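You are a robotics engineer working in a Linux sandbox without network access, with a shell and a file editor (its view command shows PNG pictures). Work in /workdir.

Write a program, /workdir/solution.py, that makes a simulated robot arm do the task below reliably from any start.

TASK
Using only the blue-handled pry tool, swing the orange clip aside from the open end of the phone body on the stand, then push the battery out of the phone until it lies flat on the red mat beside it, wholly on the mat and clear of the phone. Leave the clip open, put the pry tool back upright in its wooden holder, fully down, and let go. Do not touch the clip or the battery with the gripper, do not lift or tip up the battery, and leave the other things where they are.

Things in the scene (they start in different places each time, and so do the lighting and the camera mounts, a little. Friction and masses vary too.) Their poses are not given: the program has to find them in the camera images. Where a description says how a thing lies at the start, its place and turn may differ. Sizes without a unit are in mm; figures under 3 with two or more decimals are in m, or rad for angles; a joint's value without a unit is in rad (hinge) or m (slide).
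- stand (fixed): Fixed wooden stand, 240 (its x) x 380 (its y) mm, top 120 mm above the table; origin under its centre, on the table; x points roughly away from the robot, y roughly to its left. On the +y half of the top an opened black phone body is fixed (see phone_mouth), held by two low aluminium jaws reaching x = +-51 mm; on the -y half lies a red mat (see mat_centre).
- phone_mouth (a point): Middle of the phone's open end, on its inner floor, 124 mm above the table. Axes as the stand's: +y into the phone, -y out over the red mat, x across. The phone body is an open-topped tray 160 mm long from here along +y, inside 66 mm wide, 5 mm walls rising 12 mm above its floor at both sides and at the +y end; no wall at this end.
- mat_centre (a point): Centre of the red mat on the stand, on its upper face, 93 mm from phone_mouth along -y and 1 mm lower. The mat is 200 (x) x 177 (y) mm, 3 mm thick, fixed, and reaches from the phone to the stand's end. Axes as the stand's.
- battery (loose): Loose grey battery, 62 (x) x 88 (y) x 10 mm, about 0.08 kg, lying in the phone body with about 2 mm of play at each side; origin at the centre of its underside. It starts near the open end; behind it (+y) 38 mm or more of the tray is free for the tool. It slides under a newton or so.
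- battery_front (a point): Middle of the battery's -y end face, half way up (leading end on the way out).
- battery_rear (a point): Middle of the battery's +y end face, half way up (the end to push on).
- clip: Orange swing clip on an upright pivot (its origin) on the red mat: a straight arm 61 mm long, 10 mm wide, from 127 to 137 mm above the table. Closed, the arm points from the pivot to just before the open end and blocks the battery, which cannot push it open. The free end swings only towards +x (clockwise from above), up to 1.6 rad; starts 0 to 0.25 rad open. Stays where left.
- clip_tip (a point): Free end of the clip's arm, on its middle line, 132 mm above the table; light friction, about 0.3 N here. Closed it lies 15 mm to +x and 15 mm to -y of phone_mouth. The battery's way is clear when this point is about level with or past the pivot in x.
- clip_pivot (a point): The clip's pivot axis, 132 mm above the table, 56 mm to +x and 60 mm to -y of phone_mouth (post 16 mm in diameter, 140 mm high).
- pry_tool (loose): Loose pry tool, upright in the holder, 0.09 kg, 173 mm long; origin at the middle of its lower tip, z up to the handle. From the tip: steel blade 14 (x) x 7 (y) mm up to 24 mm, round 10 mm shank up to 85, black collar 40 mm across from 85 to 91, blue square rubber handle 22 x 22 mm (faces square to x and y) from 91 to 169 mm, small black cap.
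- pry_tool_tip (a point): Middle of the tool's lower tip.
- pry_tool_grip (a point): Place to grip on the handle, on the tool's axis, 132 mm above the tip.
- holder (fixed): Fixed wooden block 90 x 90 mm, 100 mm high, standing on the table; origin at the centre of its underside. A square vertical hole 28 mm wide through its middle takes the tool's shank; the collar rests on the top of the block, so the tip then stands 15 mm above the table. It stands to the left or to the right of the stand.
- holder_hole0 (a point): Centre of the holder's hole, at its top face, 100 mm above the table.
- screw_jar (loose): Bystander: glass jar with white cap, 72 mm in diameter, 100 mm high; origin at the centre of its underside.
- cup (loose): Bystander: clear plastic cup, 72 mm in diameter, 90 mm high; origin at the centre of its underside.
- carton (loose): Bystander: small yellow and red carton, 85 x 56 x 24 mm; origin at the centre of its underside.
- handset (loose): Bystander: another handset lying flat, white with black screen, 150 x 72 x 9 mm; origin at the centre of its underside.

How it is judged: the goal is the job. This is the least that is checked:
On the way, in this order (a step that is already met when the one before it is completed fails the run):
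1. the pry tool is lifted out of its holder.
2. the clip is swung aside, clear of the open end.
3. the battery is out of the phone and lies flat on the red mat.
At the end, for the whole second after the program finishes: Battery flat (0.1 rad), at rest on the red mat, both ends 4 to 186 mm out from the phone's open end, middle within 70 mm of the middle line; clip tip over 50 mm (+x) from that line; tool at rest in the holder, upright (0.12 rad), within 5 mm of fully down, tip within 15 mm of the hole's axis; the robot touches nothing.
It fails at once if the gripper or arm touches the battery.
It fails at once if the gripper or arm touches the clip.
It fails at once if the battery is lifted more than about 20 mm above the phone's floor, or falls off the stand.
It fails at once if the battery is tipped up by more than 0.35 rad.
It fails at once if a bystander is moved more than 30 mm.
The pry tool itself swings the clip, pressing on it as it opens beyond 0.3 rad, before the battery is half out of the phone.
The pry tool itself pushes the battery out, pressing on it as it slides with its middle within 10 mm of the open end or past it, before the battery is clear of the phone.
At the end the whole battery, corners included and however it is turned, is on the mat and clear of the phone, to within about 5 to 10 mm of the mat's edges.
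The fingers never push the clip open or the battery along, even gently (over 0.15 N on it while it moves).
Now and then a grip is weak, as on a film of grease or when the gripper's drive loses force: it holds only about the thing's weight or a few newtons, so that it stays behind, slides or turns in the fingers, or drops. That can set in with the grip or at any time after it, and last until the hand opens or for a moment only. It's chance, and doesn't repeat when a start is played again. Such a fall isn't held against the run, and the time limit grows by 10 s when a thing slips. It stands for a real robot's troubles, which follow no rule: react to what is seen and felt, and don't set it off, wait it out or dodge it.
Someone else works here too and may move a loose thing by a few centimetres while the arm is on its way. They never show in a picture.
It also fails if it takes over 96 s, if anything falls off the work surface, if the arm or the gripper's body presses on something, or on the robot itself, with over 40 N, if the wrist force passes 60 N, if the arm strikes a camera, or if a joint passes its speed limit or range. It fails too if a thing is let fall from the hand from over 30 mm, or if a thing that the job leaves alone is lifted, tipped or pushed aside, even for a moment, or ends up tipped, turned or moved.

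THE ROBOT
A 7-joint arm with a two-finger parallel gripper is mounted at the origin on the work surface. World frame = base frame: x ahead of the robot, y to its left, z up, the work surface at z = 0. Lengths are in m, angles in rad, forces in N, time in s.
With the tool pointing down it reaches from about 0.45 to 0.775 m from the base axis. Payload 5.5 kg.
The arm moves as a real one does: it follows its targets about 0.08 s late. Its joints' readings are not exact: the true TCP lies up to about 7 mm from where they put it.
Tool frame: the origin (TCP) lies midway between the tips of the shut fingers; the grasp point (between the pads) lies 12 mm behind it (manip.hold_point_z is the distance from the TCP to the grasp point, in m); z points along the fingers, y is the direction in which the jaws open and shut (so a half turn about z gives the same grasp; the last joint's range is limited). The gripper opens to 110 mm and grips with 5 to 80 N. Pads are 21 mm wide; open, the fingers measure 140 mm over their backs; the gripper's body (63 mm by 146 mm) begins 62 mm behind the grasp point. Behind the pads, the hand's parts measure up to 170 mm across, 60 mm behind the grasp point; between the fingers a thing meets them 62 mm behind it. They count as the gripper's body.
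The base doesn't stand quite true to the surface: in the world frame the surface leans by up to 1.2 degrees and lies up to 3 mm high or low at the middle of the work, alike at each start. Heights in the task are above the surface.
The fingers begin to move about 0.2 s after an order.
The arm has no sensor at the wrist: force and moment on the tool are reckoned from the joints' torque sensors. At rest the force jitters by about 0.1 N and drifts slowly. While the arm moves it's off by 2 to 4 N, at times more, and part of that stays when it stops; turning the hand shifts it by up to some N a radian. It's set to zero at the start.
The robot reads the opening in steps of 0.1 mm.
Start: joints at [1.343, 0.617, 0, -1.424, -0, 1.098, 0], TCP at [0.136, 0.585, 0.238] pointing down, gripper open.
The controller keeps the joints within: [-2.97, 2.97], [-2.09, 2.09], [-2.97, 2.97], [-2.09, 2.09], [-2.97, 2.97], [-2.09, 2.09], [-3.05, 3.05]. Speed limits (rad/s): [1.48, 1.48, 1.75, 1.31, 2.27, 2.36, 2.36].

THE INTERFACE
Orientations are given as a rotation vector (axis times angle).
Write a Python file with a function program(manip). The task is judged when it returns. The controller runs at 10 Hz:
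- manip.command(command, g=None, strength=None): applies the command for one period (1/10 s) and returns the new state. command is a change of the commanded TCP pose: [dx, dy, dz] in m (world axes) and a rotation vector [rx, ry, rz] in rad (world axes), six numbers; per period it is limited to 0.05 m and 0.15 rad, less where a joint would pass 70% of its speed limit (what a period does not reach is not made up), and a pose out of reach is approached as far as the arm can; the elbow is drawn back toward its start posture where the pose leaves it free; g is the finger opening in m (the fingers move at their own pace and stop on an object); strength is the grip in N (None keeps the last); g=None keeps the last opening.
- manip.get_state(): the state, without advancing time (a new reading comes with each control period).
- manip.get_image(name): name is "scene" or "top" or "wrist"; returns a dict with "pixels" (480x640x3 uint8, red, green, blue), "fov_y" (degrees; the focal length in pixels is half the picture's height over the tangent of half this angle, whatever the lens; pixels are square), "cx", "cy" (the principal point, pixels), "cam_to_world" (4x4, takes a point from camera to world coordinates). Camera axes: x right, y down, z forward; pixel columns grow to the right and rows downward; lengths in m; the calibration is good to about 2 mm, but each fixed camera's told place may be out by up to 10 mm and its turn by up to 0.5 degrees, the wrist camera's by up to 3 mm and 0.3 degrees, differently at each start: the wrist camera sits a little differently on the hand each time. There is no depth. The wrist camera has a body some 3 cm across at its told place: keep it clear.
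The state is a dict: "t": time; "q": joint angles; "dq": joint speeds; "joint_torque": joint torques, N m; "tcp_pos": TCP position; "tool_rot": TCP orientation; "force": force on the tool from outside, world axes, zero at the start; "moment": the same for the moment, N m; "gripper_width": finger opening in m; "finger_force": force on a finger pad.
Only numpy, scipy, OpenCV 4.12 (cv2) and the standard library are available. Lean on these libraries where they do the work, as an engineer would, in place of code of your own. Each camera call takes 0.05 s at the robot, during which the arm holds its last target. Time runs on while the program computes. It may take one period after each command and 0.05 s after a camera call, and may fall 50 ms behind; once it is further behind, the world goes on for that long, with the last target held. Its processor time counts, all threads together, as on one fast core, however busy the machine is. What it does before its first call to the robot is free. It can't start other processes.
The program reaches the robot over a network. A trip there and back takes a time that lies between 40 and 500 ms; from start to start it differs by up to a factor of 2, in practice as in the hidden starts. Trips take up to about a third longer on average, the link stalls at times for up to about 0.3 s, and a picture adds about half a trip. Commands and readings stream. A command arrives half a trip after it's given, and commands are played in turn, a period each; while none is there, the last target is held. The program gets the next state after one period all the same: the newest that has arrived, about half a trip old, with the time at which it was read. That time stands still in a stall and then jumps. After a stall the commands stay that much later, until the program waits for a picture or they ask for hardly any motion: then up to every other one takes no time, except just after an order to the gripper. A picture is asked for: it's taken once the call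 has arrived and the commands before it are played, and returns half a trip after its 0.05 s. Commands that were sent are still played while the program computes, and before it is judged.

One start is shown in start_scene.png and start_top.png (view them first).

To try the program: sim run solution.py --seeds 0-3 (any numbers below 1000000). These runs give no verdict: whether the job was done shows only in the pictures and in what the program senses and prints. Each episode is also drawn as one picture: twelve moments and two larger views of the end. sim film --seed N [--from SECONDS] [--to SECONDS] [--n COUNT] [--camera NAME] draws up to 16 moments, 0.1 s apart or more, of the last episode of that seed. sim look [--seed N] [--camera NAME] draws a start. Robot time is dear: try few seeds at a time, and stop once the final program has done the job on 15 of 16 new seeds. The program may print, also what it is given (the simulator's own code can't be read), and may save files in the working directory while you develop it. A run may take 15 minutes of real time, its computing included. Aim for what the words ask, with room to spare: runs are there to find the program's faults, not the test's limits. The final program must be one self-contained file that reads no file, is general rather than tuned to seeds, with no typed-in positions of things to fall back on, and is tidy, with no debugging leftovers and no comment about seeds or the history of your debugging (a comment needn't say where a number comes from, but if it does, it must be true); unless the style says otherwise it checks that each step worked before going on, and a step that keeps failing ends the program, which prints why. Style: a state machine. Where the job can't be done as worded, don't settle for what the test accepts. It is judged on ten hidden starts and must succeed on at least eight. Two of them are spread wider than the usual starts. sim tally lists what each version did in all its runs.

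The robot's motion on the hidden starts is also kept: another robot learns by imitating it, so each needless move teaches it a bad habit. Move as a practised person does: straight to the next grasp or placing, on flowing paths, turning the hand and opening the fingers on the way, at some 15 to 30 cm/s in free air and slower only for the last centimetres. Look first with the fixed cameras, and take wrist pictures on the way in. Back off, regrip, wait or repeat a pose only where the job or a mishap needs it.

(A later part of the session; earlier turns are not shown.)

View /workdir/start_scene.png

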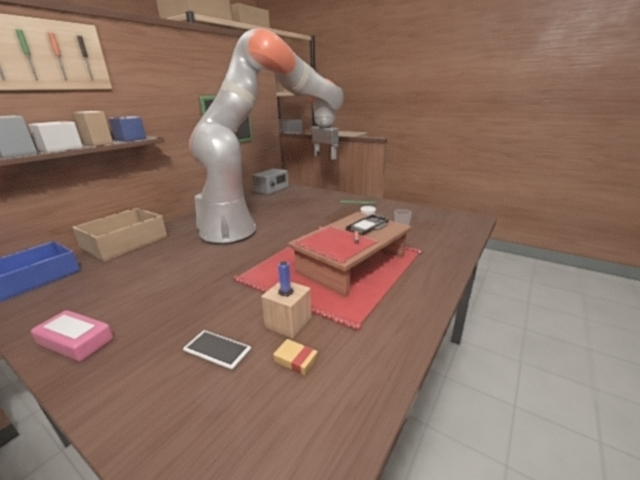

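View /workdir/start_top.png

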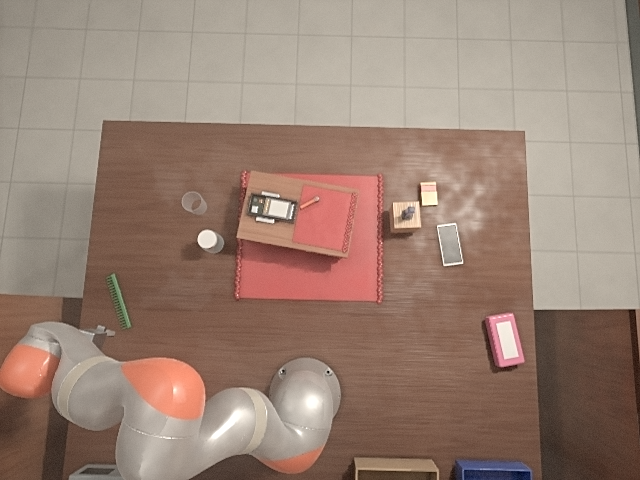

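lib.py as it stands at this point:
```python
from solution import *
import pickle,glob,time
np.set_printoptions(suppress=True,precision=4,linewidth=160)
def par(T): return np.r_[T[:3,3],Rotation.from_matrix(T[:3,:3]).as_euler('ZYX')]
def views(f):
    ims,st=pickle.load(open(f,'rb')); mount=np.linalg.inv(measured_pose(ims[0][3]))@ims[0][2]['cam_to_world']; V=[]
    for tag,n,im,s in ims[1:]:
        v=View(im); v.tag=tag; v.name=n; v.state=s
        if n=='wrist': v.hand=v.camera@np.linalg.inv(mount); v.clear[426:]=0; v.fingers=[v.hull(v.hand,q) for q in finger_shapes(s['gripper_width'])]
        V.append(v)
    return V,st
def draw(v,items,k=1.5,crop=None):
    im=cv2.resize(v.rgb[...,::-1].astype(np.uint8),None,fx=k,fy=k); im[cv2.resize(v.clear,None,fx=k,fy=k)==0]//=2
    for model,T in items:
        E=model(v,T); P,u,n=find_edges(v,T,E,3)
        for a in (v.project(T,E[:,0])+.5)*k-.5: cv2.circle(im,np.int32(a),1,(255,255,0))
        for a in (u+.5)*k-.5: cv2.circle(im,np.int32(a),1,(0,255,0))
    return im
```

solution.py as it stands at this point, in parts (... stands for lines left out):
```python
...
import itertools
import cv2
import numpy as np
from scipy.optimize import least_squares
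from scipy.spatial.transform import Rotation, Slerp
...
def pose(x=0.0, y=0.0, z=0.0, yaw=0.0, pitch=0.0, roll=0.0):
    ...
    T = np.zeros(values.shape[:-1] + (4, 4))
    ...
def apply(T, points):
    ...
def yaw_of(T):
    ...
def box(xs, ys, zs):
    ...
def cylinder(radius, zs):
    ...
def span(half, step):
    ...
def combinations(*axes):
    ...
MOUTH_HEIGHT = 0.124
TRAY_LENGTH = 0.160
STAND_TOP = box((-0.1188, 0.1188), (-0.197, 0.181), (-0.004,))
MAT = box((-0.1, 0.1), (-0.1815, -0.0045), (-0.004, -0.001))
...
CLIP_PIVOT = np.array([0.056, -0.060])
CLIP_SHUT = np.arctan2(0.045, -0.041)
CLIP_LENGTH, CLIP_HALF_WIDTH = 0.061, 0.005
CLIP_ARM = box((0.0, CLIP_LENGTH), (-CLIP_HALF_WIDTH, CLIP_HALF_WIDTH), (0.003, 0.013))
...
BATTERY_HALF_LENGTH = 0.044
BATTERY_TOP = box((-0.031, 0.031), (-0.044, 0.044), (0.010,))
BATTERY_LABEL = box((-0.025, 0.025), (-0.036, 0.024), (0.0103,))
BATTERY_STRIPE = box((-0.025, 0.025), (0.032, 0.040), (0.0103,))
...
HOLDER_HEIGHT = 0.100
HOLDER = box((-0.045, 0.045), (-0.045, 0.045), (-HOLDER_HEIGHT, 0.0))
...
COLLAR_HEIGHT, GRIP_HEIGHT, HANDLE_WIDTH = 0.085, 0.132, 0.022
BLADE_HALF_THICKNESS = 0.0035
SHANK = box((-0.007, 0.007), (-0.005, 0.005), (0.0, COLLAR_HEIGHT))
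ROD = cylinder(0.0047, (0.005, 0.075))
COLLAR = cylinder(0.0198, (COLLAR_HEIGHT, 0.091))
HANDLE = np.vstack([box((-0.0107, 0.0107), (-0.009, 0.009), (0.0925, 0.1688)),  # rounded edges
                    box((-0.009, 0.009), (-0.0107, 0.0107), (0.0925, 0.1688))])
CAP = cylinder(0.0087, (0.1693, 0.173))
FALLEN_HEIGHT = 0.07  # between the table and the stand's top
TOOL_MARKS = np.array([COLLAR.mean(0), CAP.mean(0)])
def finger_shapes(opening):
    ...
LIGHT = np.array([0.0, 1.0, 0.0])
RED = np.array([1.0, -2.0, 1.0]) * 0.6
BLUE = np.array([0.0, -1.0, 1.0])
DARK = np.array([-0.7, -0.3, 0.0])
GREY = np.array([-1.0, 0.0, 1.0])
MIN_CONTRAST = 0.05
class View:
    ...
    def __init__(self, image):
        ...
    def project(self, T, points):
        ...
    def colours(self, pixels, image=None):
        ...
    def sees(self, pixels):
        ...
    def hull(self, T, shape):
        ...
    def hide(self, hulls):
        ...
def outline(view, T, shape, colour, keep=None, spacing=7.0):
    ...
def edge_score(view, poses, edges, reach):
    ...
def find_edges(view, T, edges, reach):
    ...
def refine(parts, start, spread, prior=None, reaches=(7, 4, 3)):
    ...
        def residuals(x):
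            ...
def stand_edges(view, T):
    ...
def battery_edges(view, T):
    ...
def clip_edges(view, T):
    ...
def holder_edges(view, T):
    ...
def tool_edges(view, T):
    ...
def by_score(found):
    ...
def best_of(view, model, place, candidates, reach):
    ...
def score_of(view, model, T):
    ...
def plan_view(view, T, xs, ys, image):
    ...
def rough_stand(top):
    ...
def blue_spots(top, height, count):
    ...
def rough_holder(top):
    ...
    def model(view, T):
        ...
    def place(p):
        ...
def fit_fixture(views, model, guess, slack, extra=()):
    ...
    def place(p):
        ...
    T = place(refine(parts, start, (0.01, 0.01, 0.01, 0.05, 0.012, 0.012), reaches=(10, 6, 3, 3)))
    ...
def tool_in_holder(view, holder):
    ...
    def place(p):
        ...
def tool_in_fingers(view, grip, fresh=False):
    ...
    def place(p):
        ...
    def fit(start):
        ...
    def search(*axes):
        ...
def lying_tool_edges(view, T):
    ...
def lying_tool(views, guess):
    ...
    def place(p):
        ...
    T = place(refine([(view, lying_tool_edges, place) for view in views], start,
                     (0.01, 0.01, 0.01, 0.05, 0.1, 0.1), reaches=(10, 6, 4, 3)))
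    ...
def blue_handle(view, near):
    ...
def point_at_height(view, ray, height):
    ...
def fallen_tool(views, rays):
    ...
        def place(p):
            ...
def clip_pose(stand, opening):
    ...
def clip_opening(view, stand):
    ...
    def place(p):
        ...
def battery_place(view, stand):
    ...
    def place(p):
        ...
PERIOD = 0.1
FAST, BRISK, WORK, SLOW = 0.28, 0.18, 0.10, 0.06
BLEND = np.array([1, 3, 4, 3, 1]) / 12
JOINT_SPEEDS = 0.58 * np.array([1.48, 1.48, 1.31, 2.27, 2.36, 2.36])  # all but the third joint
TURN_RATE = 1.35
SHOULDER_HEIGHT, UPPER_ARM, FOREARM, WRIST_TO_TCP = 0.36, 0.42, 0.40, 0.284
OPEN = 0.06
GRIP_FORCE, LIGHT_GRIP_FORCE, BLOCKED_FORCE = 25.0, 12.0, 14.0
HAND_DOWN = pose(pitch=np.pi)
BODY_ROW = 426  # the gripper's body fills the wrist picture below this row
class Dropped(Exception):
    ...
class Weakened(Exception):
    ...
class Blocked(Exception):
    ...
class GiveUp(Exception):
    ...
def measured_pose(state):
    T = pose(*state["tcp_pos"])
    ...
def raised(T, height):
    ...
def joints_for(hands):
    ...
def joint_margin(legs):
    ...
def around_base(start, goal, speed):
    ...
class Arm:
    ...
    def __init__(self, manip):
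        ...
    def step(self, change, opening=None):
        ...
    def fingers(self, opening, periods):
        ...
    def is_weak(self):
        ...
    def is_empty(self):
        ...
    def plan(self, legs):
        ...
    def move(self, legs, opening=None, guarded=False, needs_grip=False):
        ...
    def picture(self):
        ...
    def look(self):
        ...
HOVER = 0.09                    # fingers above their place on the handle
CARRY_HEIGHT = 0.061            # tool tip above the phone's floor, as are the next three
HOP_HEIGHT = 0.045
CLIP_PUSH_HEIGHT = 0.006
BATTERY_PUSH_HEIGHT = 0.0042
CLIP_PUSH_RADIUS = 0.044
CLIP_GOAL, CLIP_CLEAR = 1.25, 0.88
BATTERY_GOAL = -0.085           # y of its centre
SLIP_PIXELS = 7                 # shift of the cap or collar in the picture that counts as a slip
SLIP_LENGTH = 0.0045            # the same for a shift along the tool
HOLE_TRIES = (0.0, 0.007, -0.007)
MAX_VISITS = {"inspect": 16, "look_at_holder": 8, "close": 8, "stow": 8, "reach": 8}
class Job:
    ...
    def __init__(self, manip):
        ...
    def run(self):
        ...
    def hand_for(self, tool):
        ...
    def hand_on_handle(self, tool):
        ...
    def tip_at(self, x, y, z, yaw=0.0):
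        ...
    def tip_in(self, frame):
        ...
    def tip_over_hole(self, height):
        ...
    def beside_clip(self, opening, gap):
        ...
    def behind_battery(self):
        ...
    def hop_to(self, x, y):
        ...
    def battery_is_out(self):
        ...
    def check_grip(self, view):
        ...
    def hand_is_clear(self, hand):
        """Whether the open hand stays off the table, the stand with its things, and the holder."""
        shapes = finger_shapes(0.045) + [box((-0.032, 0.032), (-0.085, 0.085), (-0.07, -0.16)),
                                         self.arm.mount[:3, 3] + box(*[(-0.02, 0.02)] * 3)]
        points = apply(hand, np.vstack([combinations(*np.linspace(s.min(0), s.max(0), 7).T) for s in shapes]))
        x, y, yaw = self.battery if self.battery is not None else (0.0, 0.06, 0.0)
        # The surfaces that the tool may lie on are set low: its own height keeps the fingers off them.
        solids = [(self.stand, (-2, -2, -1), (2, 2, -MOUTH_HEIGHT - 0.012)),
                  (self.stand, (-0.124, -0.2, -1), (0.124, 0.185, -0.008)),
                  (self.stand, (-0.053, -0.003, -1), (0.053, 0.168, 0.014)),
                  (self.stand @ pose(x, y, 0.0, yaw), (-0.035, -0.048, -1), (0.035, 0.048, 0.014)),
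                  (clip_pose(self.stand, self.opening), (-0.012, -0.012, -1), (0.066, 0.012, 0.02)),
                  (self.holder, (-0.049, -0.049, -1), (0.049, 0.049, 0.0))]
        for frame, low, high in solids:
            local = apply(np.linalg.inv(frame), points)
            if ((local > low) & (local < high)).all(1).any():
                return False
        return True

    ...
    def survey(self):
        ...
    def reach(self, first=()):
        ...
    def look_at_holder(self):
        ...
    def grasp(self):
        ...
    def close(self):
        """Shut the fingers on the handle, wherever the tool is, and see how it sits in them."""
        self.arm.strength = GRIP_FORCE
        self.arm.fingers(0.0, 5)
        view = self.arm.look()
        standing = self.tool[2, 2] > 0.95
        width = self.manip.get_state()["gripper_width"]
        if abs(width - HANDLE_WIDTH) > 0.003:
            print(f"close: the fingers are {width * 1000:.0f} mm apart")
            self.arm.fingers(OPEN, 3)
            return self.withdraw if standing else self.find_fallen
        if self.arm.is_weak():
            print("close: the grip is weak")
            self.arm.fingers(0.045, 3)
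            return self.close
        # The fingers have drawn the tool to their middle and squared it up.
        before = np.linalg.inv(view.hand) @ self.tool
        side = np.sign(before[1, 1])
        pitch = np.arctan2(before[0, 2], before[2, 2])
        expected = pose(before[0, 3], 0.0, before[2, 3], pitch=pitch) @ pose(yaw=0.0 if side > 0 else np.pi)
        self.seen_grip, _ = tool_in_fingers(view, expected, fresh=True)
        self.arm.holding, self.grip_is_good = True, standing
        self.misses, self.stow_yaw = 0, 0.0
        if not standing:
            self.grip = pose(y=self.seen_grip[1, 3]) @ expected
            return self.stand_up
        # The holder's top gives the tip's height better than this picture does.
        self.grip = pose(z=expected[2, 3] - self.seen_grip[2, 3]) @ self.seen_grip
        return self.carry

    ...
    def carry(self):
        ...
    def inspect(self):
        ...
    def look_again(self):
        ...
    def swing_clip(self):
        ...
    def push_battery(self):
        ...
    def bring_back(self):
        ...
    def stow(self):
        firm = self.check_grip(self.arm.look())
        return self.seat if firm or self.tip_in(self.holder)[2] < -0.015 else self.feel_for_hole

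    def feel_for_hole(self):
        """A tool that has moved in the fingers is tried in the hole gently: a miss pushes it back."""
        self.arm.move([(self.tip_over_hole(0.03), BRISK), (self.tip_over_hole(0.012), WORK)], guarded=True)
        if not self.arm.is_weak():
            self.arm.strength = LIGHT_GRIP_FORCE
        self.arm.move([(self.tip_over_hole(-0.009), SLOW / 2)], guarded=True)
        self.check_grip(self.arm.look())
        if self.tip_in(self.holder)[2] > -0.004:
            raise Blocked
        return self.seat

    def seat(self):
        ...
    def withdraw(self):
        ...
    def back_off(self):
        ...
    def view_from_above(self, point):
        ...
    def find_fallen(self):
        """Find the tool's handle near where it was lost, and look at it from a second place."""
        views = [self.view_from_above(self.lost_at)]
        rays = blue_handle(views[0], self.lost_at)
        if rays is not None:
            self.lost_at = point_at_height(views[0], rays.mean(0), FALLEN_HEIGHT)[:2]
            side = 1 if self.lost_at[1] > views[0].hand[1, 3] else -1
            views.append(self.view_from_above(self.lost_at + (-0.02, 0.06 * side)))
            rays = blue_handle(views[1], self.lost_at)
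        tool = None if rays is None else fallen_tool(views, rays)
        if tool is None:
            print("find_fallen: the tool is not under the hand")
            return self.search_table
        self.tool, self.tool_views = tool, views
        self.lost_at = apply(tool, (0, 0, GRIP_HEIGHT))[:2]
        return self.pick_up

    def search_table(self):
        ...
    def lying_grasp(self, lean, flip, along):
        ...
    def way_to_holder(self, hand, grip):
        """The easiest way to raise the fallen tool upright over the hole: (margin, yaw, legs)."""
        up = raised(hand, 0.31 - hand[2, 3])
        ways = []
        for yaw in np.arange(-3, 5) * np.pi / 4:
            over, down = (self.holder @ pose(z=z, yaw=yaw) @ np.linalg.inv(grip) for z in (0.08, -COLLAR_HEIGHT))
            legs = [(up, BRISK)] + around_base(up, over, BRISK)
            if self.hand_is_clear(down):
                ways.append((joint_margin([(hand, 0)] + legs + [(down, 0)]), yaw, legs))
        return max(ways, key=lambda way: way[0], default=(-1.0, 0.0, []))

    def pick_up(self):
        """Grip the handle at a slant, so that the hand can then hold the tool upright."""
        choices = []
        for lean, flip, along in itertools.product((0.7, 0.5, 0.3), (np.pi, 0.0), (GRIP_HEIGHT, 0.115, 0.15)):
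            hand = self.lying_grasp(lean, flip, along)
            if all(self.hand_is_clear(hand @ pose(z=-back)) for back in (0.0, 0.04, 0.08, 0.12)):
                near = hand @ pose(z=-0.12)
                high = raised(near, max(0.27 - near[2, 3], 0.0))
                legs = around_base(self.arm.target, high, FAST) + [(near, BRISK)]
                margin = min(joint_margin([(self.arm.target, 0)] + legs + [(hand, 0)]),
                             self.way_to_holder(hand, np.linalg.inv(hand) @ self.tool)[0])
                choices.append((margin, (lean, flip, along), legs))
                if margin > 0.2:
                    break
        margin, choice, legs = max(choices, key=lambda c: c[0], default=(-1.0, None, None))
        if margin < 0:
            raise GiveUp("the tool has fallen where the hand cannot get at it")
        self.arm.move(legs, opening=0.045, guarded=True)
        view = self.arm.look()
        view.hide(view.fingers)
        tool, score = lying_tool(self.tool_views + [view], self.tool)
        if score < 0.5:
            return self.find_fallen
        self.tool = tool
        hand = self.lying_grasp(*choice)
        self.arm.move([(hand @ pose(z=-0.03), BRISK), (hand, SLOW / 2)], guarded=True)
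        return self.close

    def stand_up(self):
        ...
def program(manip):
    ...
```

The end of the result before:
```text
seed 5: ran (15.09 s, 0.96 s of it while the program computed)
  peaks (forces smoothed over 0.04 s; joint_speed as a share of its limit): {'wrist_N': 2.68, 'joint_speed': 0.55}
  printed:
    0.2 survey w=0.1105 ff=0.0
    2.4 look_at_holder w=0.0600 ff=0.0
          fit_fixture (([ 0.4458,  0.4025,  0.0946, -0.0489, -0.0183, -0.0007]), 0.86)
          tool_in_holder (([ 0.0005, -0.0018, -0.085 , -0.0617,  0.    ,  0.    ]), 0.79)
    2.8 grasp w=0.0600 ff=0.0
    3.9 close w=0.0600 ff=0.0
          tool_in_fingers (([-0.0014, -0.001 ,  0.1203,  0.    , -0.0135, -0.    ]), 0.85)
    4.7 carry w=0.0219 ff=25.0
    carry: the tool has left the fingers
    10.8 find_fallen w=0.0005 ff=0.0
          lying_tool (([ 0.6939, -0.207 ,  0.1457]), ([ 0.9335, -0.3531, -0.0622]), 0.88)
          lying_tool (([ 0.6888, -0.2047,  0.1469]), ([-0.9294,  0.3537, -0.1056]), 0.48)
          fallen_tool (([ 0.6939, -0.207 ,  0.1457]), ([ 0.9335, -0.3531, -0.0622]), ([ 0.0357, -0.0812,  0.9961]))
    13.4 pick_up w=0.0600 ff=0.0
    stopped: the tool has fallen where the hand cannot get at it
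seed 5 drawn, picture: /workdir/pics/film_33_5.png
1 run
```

```bash
cd /workdir; sed -i 's/(0.7, 0.5, 0.3), (np.pi/(0.7, 0.45, 0.2), (np.pi/' p2.py; cat p1.py p2.py > solution.py; . ./inj.sh; inj 5 "('drop',-0.05,-0.13,0.006,-0.2)"
```

```text
seed 5: ran (15.07 s, 0.95 s of it while the program computed)
  peaks (forces smoothed over 0.04 s; joint_speed as a share of its limit): {'wrist_N': 2.67, 'joint_speed': 0.55}
  printed:
    0.2 survey w=0.1105 ff=0.0
    2.4 look_at_holder w=0.0600 ff=0.0
          fit_fixture (([ 0.4458,  0.4025,  0.0946, -0.0489, -0.0179, -0.0004]), 0.86)
          tool_in_holder (([ 0.0005, -0.0018, -0.085 , -0.0635,  0.    ,  0.    ]), 0.79)
    2.8 grasp w=0.0600 ff=0.0
    3.9 close w=0.0600 ff=0.0
          tool_in_fingers (([-0.0014, -0.001 ,  0.1203,  0.    , -0.0136,  0.    ]), 0.85)
    4.7 carry w=0.0219 ff=22.4
    carry: the tool has left the fingers
    10.8 find_fallen w=0.0005 ff=0.0
          lying_tool (([ 0.7055, -0.1963,  0.1386]), ([ 0.9693, -0.1582, -0.1881]), 0.85)
          lying_tool (([ 0.7074, -0.1961,  0.1399]), ([-0.9672,  0.1449,  0.2088]), 0.48)
          fallen_tool (([ 0.7055, -0.1963,  0.1386]), ([ 0.9693, -0.1582, -0.1881]), ([ 0.1799, -0.0645,  0.9816]))
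    13.4 pick_up w=0.0600 ff=0.0
    stopped: the tool has fallen where the hand cannot get at it
seed 5 drawn, picture: /workdir/pics/film_34_5.png
1 run
```

```bash
cd /workdir; cat > t14.py <<'E'
from lib import *
import collections
V,st=views(sorted(glob.glob('data/log_1*'))[-1]); ims,_=pickle.load(open(sorted(glob.glob('data/log_1*'))[-1],'rb'))
class M:
    hold_point_z=.0125
    def get_state(s): return ims[0][3]
    def get_image(s,n): return ims[0][2]
class Stop(Exception): pass
J=Job(M()); J.stand=rough_stand(V[0]); J.holder=rough_holder(V[0]); J.battery=(0,.06,0)
def mv(*a,**k): raise Stop
J.arm.move=mv
def test(x,y,z,h,slope):
    J.tool=pose(x,y,z,h+np.pi,-np.pi/2+slope)@pose(z=-.132); J.arm.target=pose(yaw=np.arctan2(y,x))@pose(np.clip(np.hypot(x,y),.48,.68),0,.36)@HAND_DOWN
    try: J.pick_up()
    except Stop: return 1
    except GiveUp: return 0
rng=np.random.default_rng(0); t=time.time()
for name,P in dict(mat=(-.03,-.11,.014),wood=(-.085,.08,.011),gap=(-.05,.28,-.109),front=(-.2,.1,-.109),right=(-.1,-.3,-.109)).items():
    p=apply(J.stand,P); print(name,p,[test(*p,h,.1) for h in np.arange(12)*np.pi/6])
print((time.time()-t)/60)
J.tool=pose(.7055,-.1963,.1386,-.16+np.pi,-np.pi/2+.19)@pose(z=-.132); print(J.tool[:3,2])
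for lean in(.45,.2):
  for flip in(0,np.pi):
    h=J.lying_grasp(lean,flip,.132); print(lean,flip,J.hand_is_clear(h),joints_for(np.array([h,h@pose(z=-.12)])),J.way_to_holder(h,np.linalg.inv(h)@J.tool)[:2])
E
python3 t14.py
```

```text
mat [ 0.5721 -0.1477  0.138 ] [1, 1, 1, 1, 1, 1, 1, 1, 1, 1, 1, 1]
wood [0.5403 0.0475 0.135 ] [1, 1, 0, 0, 1, 1, 1, 1, 0, 0, 1, 1]
gap [0.5989 0.2419 0.015 ] [1, 1, 1, 1, 1, 1, 1, 1, 1, 1, 1, 1]
front [0.4285 0.0811 0.015 ] [1, 0, 0, 0, 1, 0, 0, 0, 0, 0, 0, 1]
right [ 0.4799 -0.328   0.015 ] [1, 1, 1, 1, 1, 1, 1, 1, 1, 1, 1, 1]
0.08707799911499023
[ 0.9695 -0.1565  0.1889]
0.45 0 True [[-0.2559  1.5366  0.     -0.047   2.0527 -0.1082]
 [-0.2504  1.4199  0.     -0.0475  2.1696 -0.1082]] (np.float64(-0.3), np.float64(-2.356194490192345))
0.45 3.141592653589793 True [[-0.2559  1.5366  0.     -0.047   2.0527  3.0333]
 [-0.2504  1.4199  0.     -0.0475  2.1696  3.0333]] (np.float64(-0.3), np.float64(-2.356194490192345))
0.2 0 True [[-0.2637  1.2312  0.5646 -0.0206  1.5448 -0.1012]
 [-0.2607  1.3659  0.     -0.0217  1.9747 -0.1072]] (np.float64(-0.1760254649281895), np.float64(-1.5707963267948966))
0.2 3.141592653589793 True [[-0.2637  1.2312  0.5646 -0.0206  1.5448  3.0404]
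 [-0.2607  1.3659  0.     -0.0217  1.9747  3.0343]] (np.float64(-0.17602546492819215), np.float64(-1.5707963267948966))
```

```bash
cd /workdir; python3 - <<'E'
s=open('p2.py').read()
s=s.replace("(0.7, 0.45, 0.2), (np.pi","(0.7, 0.45, 0.2, 0.0), (np.pi").replace("raised(hand, 0.31 - hand[2, 3])","raised(hand, max(0.26 - hand[2, 3], 0.1))")
s=s.replace("(0.0, 0.04, 0.08, 0.12)","(0.0, 0.03, 0.06, 0.1)").replace("pose(z=-0.12)","pose(z=-0.1)").replace("max(0.27 - near","max(0.24 - near")
open('p2.py','w').write(s)
E
cat p1.py p2.py > solution.py; python3 t14.py | head -5; . ./inj.sh; cp solution.py keep.py; sed -i 's/(0.7, 0.45, 0.2, 0.0), (np.pi, 0.0)/(0.2,), (0.0,)/' solution.py; inj 5 "('drop',-0.085,-0.11,0.006,-0.1)"; cp keep.py solution.py
```

```text
mat [ 0.5721 -0.1477  0.138 ] [1, 1, 1, 1, 1, 1, 1, 1, 1, 1, 1, 1]
wood [0.5403 0.0475 0.135 ] [1, 1, 0, 0, 1, 1, 1, 1, 0, 0, 1, 1]
gap [0.5989 0.2419 0.015 ] [1, 1, 1, 1, 1, 1, 1, 1, 1, 1, 1, 1]
front [0.4285 0.0811 0.015 ] [1, 1, 0, 0, 1, 1, 1, 1, 0, 0, 0, 1]
right [ 0.4799 -0.328   0.015 ] [1, 1, 1, 1, 1, 1, 1, 1, 1, 1, 1, 1]
seed 5: ran (51.43 s, 1.57 s of it while the program computed)
  peaks (forces smoothed over 0.04 s; joint_speed as a share of its limit): {'wrist_N': 2.7, 'joint_speed': 0.57}
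  printed:
    0.2 survey w=0.1105 ff=0.0
    2.4 look_at_holder w=0.0600 ff=0.0
          fit_fixture (([ 0.4458,  0.4025,  0.0946, -0.049 , -0.0182, -0.0006]), 0.86)
          tool_in_holder (([ 0.0005, -0.0018, -0.085 , -0.0622,  0.    ,  0.    ]), 0.79)
    2.8 grasp w=0.0600 ff=0.0
    3.9 close w=0.0600 ff=0.0
          tool_in_fingers (([-0.0014, -0.001 ,  0.1204,  0.    , -0.0135, -0.    ]), 0.85)
    4.7 carry w=0.0219 ff=25.0
    carry: the tool has left the fingers
    10.7 find_fallen w=0.0005 ff=0.0
          lying_tool (([ 0.6685, -0.1598,  0.1463]), ([ 0.9905, -0.1262, -0.0542]), 0.85)
          lying_tool (([ 0.6634, -0.1591,  0.1453]), ([-0.9848,  0.1577, -0.0725]), 0.5)
          fallen_tool (([ 0.6685, -0.1598,  0.1463]), ([ 0.9905, -0.1262, -0.0542]), ([ 0.0438, -0.084 ,  0.9955]))
    13.4 pick_up w=0.0600 ff=0.0
          lying_tool (([ 0.6675, -0.1595,  0.1428]), ([ 0.9873, -0.1229, -0.1002]), 0.76)
    16.6 close w=0.0450 ff=0.0
          tool_in_fingers (([ 0.1311, -0.001 ,  0.014 , -3.1416, -1.4272, -0.    ]), 0.68)
    17.4 stand_up w=0.0219 ff=25.0
    22.1 stow w=0.0219 ff=25.0
          tool_in_fingers (([ 0.1302, -0.001 ,  0.0244, -3.1416, -1.3633, -0.    ]), 0.63)
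    the tool's tip has slipped by 18 mm
    22.7 feel_for_hole w=0.0219 ff=25.0
          tool_in_fingers (([ 0.1301, -0.001 ,  0.0255, -3.1416, -1.3584, -0.    ]), 0.64)
    25.5 seat w=0.0219 ff=12.0
    26.8 withdraw w=0.0219 ff=12.0
    30.3 look_at_holder w=0.0600 ff=0.0
          tool_in_holder (([-0.0008, -0.0007, -0.085 ,  0.783 ,  0.    ,  0.    ]), 0.79)
    30.6 grasp w=0.0600 ff=0.0
    32.1 close w=0.0600 ff=0.0
          tool_in_fingers (([-0.0051, -0.001 ,  0.119 ,  0.    , -0.0439,  0.    ]), 0.89)
    32.9 carry w=0.0219 ff=25.0
    36.0 inspect w=0.0219 ff=25.0
          tool_in_fingers (([-0.0046, -0.001 ,  0.1184,  0.    , -0.0382,  0.    ]), 0.88)
          fit_fixture (([ 0.62  , -0.0395,  0.1237, -0.0862, -0.0091, -0.0037]), 0.84)
          clip_opening (0.02, 0.89)
          battery_place (([-0.0013,  0.0592, -0.0099]), 0.96)
    36.4 swing_clip w=0.0219 ff=25.0
    40.6 inspect w=0.0219 ff=25.0
          tool_in_fingers (([-0.0046, -0.0011,  0.1187,  0.    , -0.04  ,  0.    ]), 0.78)
          fit_fixture (([ 0.6194, -0.0392,  0.1266, -0.0841, -0.0371, -0.0074]), 0.76)
          clip_opening (1.28, 0.99)
          battery_place (([-0.0004,  0.059 , -0.0132]), 0.99)
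    40.9 push_battery w=0.0219 ff=25.0
    43.6 inspect w=0.0219 ff=25.0
          tool_in_fingers (([-0.0046, -0.001 ,  0.1185,  0.    , -0.0388, -0.    ]), 0.86)
          clip_opening (1.32, 0.94)
          battery_place (([ 0.0041, -0.0879,  0.0766]), 0.99)
    43.9 bring_back w=0.0219 ff=25.0
    46.6 stow w=0.0219 ff=25.0
          tool_in_fingers (([-0.0046, -0.001 ,  0.1186,  0.    , -0.0396,  0.    ]), 0.89)
    46.9 seat w=0.0219 ff=25.0
    48.7 withdraw w=0.0219 ff=25.0
    49.7 look_at_holder w=0.0600 ff=0.0
          tool_in_holder (([-0.0001, -0.0001, -0.085 ,  0.066 ,  0.    ,  0.    ]), 0.81)
    done: the clip is open, the battery is on the mat, the tool is in its holder
seed 5 drawn, picture: /workdir/pics/film_35_5.png
1 run
```

```bash
cd /workdir; cat > t15.py <<'E'
from lib import *
for f in sorted(glob.glob('data/log_1*'))[-6:]:
    V,st=views(f); print(f,st[-1][0],st[-1][3]['t'])
    if st[-1][0]=='feel_for_hole':
        for tag,c,g,s in st[-16:]: print(tag,round(s['t'],1),c*1e3,s['tcp_pos'].round(4),s['finger_force'],s['gripper_width'])
E
python3 t15.py; ls -t /tmp/bash_jobs.*/ | head -3; grep -l "film_31_5" /tmp/bash_jobs.*/*/stdout; sim film --seed 5 --help >/dev/null
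```

```text
data/log_1799218232301.pkl find_fallen 11.5917
data/log_1799218306630.pkl feel_for_hole 25.1083
stand_up 23.0 [ -9.9312   8.3913  -0.4101  35.5383 -24.711   39.3227] [0.4744 0.3746 0.2915] 24.90583509206772 0.021888
stand_up 23.1 [ -5.6235   4.7216  -0.2317  20.0617 -13.9496  22.198 ] [0.4615 0.3859 0.2909] 24.90611046552658 0.021888
stand_up 23.2 [-1.9213  1.6131 -0.0792  6.8539 -4.7657  7.5837] [0.4508 0.395  0.2905] 24.905945956707 0.021888
stand_up 23.3 [-0.2577  0.2164 -0.0106  0.9199 -0.6397  1.0179] [0.4438 0.4008 0.2902] 24.906275868415833 0.021888
feel_for_hole 24.0 [-0.0978  0.132  -1.491   5.6547  5.1272  0.0949] [0.4399 0.4041 0.2901] 24.906259775161743 0.021888
feel_for_hole 24.1 [-0.3912  0.5278 -5.9639 22.6173 20.5075  0.3795] [0.4399 0.4041 0.29  ] 24.90681678056717 0.021888
feel_for_hole 24.2 [ -0.732    0.996  -11.6334  42.7729  38.7829   0.7178] [0.4398 0.4042 0.2889] 24.906628131866455 0.021888
feel_for_hole 24.3 [ -0.8114   1.1395 -14.8599  49.0584  44.4821   0.8233] [0.4395 0.4047 0.2844] 24.906490445137024 0.021888
feel_for_hole 24.4 [ -0.5298   0.8131 -13.5437  35.1308  31.8537   0.5895] [0.439  0.4055 0.2746] 24.906615614891052 0.021888
feel_for_hole 24.5 [-0.1633  0.3428 -9.2948 15.0285 13.6266  0.2522] [0.4382 0.4066 0.2607] 24.907104671001434 0.021888
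feel_for_hole 24.6 [ 0.0193  0.0669 -4.8711  3.1266  2.835   0.0525] [0.4375 0.4075 0.2467] 24.907242357730865 0.021888
feel_for_hole 24.7 [ 0.0311 -0.0025 -1.7144  0.      0.      0.    ] [0.4371 0.408  0.236 ] 24.907314777374268 0.021888
feel_for_hole 24.8 [ 0.0053 -0.0004 -0.2937  0.      0.      0.    ] [0.4371 0.4081 0.2298] 24.907538294792175 0.021888
feel_for_hole 24.9 [ 0.0045 -0.0004 -0.25    0.      0.     -0.    ] [0.4371 0.4082 0.2273] 24.907339811325073 0.021888
feel_for_hole 25.0 [ 0.0181 -0.0015 -0.9998  0.     -0.      0.    ] [0.4372 0.4083 0.2269] 11.943836957216263 0.022002
feel_for_hole 25.1 [ 0.0362 -0.003  -1.9997 -0.      0.     -0.    ] [0.4372 0.4084 0.2267] 11.943560689687729 0.022002
data/log_1799218340982.pkl withdraw 50.0417
data/log_1799218408639.pkl find_fallen 12.6833
data/log_1799218427340.pkl find_fallen 12.6917
data/log_1799218501832.pkl withdraw 49.7
91738fbb1db9
```

```bash
cd /workdir; python3 - <<'E'
s=open('p2.py').read()
s=s.replace('''                                         self.arm.mount[:3, 3] + box(*[(-0.02, 0.02)] * 3)]''','''                                         box((-0.075, 0.075), (-0.075, 0.075), (-0.16, -0.36)),
                                         self.arm.mount[:3, 3] + box(*[(-0.02, 0.02)] * 3)]''')
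s=s.replace('"""Whether the open hand stays off the table, the stand with its things, and the holder."""','"""Whether fingers, body, wrist and camera stay off the table, the stand\'s things and the holder."""')
s=s.replace('''        self.arm.fingers(0.0, 5)
        view = self.arm.look()
''','''        self.arm.fingers(0.0, 5)
        view = self.arm.look()
        if self.arm.is_weak():
            # The fingers may still have been closing, or the reading may be old.
            self.arm.fingers(0.0, 3)
            view = self.arm.look()
''')
s=s.replace('''        views = [self.view_from_above(self.lost_at)]
''','''        views = [self.view_from_above(self.lost_at)]
        near_holder = np.linalg.norm(self.lost_at - self.holder[:2, 3]) < 0.15
        if near_holder and tool_in_holder(views[0], self.holder) is not None:
            return self.reach
''')
s=s.replace('''        self.check_grip(self.arm.look())
        if self.tip_in''','''        self.check_grip(self.arm.look())
        if self.tip_in''')
s=s.replace('''        firm = self.check_grip(self.arm.look())
        return self.seat if firm or self.tip_in(self.holder)[2] < -0.015 else self.feel_for_hole
''','''        firm = self.check_grip(self.arm.look())
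        if firm or self.tip_in(self.holder)[2] < -0.015:
            return self.seat
        if not self.hand_is_clear(self.tip_over_hole(0.004 - COLLAR_HEIGHT)):
            return self.stand_up
        return self.feel_for_hole
''')
open('p2.py','w').write(s)
E
cat p1.py p2.py > solution.py; python3 t14.py | head -5; cat > t16.py <<'E'
from lib import *
import itertools as it, collections
R=collections.defaultdict(list)
for f in sorted(glob.glob('data/log_1*'))[4:]:
    ims,st=pickle.load(open(f,'rb'))
    for tag,g in it.groupby(st,key=lambda s:s[0]):
        F=np.array([s[3]['force'] for s in g]); R[tag].append((round(np.linalg.norm(F-F[0],axis=1).max(),1),round(np.linalg.norm(F[8:]-F[:-8],axis=1).max(),1) if len(F)>8 else 0))
for k in('grasp','swing_clip','push_battery','seat','stow','feel_for_hole','pick_up'): print(k,[tuple(map(float,x)) for x in sorted(R[k])[-6:]])
E
python3 t16.py
```

```text
mat [ 0.5721 -0.1477  0.138 ] [1, 1, 1, 1, 1, 1, 1, 1, 1, 1, 1, 1]
wood [0.5403 0.0475 0.135 ] [1, 1, 0, 0, 1, 1, 1, 1, 0, 0, 1, 1]
gap [0.5989 0.2419 0.015 ] [1, 1, 1, 1, 1, 1, 1, 1, 1, 1, 1, 1]
front [0.4285 0.0811 0.015 ] [1, 1, 0, 0, 1, 1, 1, 1, 0, 0, 0, 1]
right [ 0.4799 -0.328   0.015 ] [1, 1, 1, 1, 1, 1, 1, 1, 1, 1, 1, 1]
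grasp [(3.6, 2.8), (3.9, 2.9), (3.9, 2.9), (4.1, 4.1), (4.2, 3.9), (4.6, 2.9)]
swing_clip [(5.1, 5.2), (6.0, 4.8), (6.6, 5.6), (6.7, 4.4), (6.8, 5.1), (8.2, 6.2)]
push_battery [(3.0, 3.5), (3.0, 3.7), (3.1, 3.0), (3.6, 3.4), (3.7, 3.4), (6.1, 4.7)]
seat [(2.8, 2.7), (2.9, 2.9), (2.9, 3.6), (2.9, 4.2), (3.1, 4.2), (3.6, 3.7)]
stow [(3.1, 3.1), (3.2, 3.3), (3.3, 4.2), (3.7, 3.9), (3.9, 3.1), (56.2, 56.2)]
feel_for_hole [(2.8, 3.8), (3.1, 2.7), (3.7, 3.2), (5.6, 6.4)]
pick_up [(3.3, 3.6), (4.2, 4.6), (5.0, 5.4)]
```

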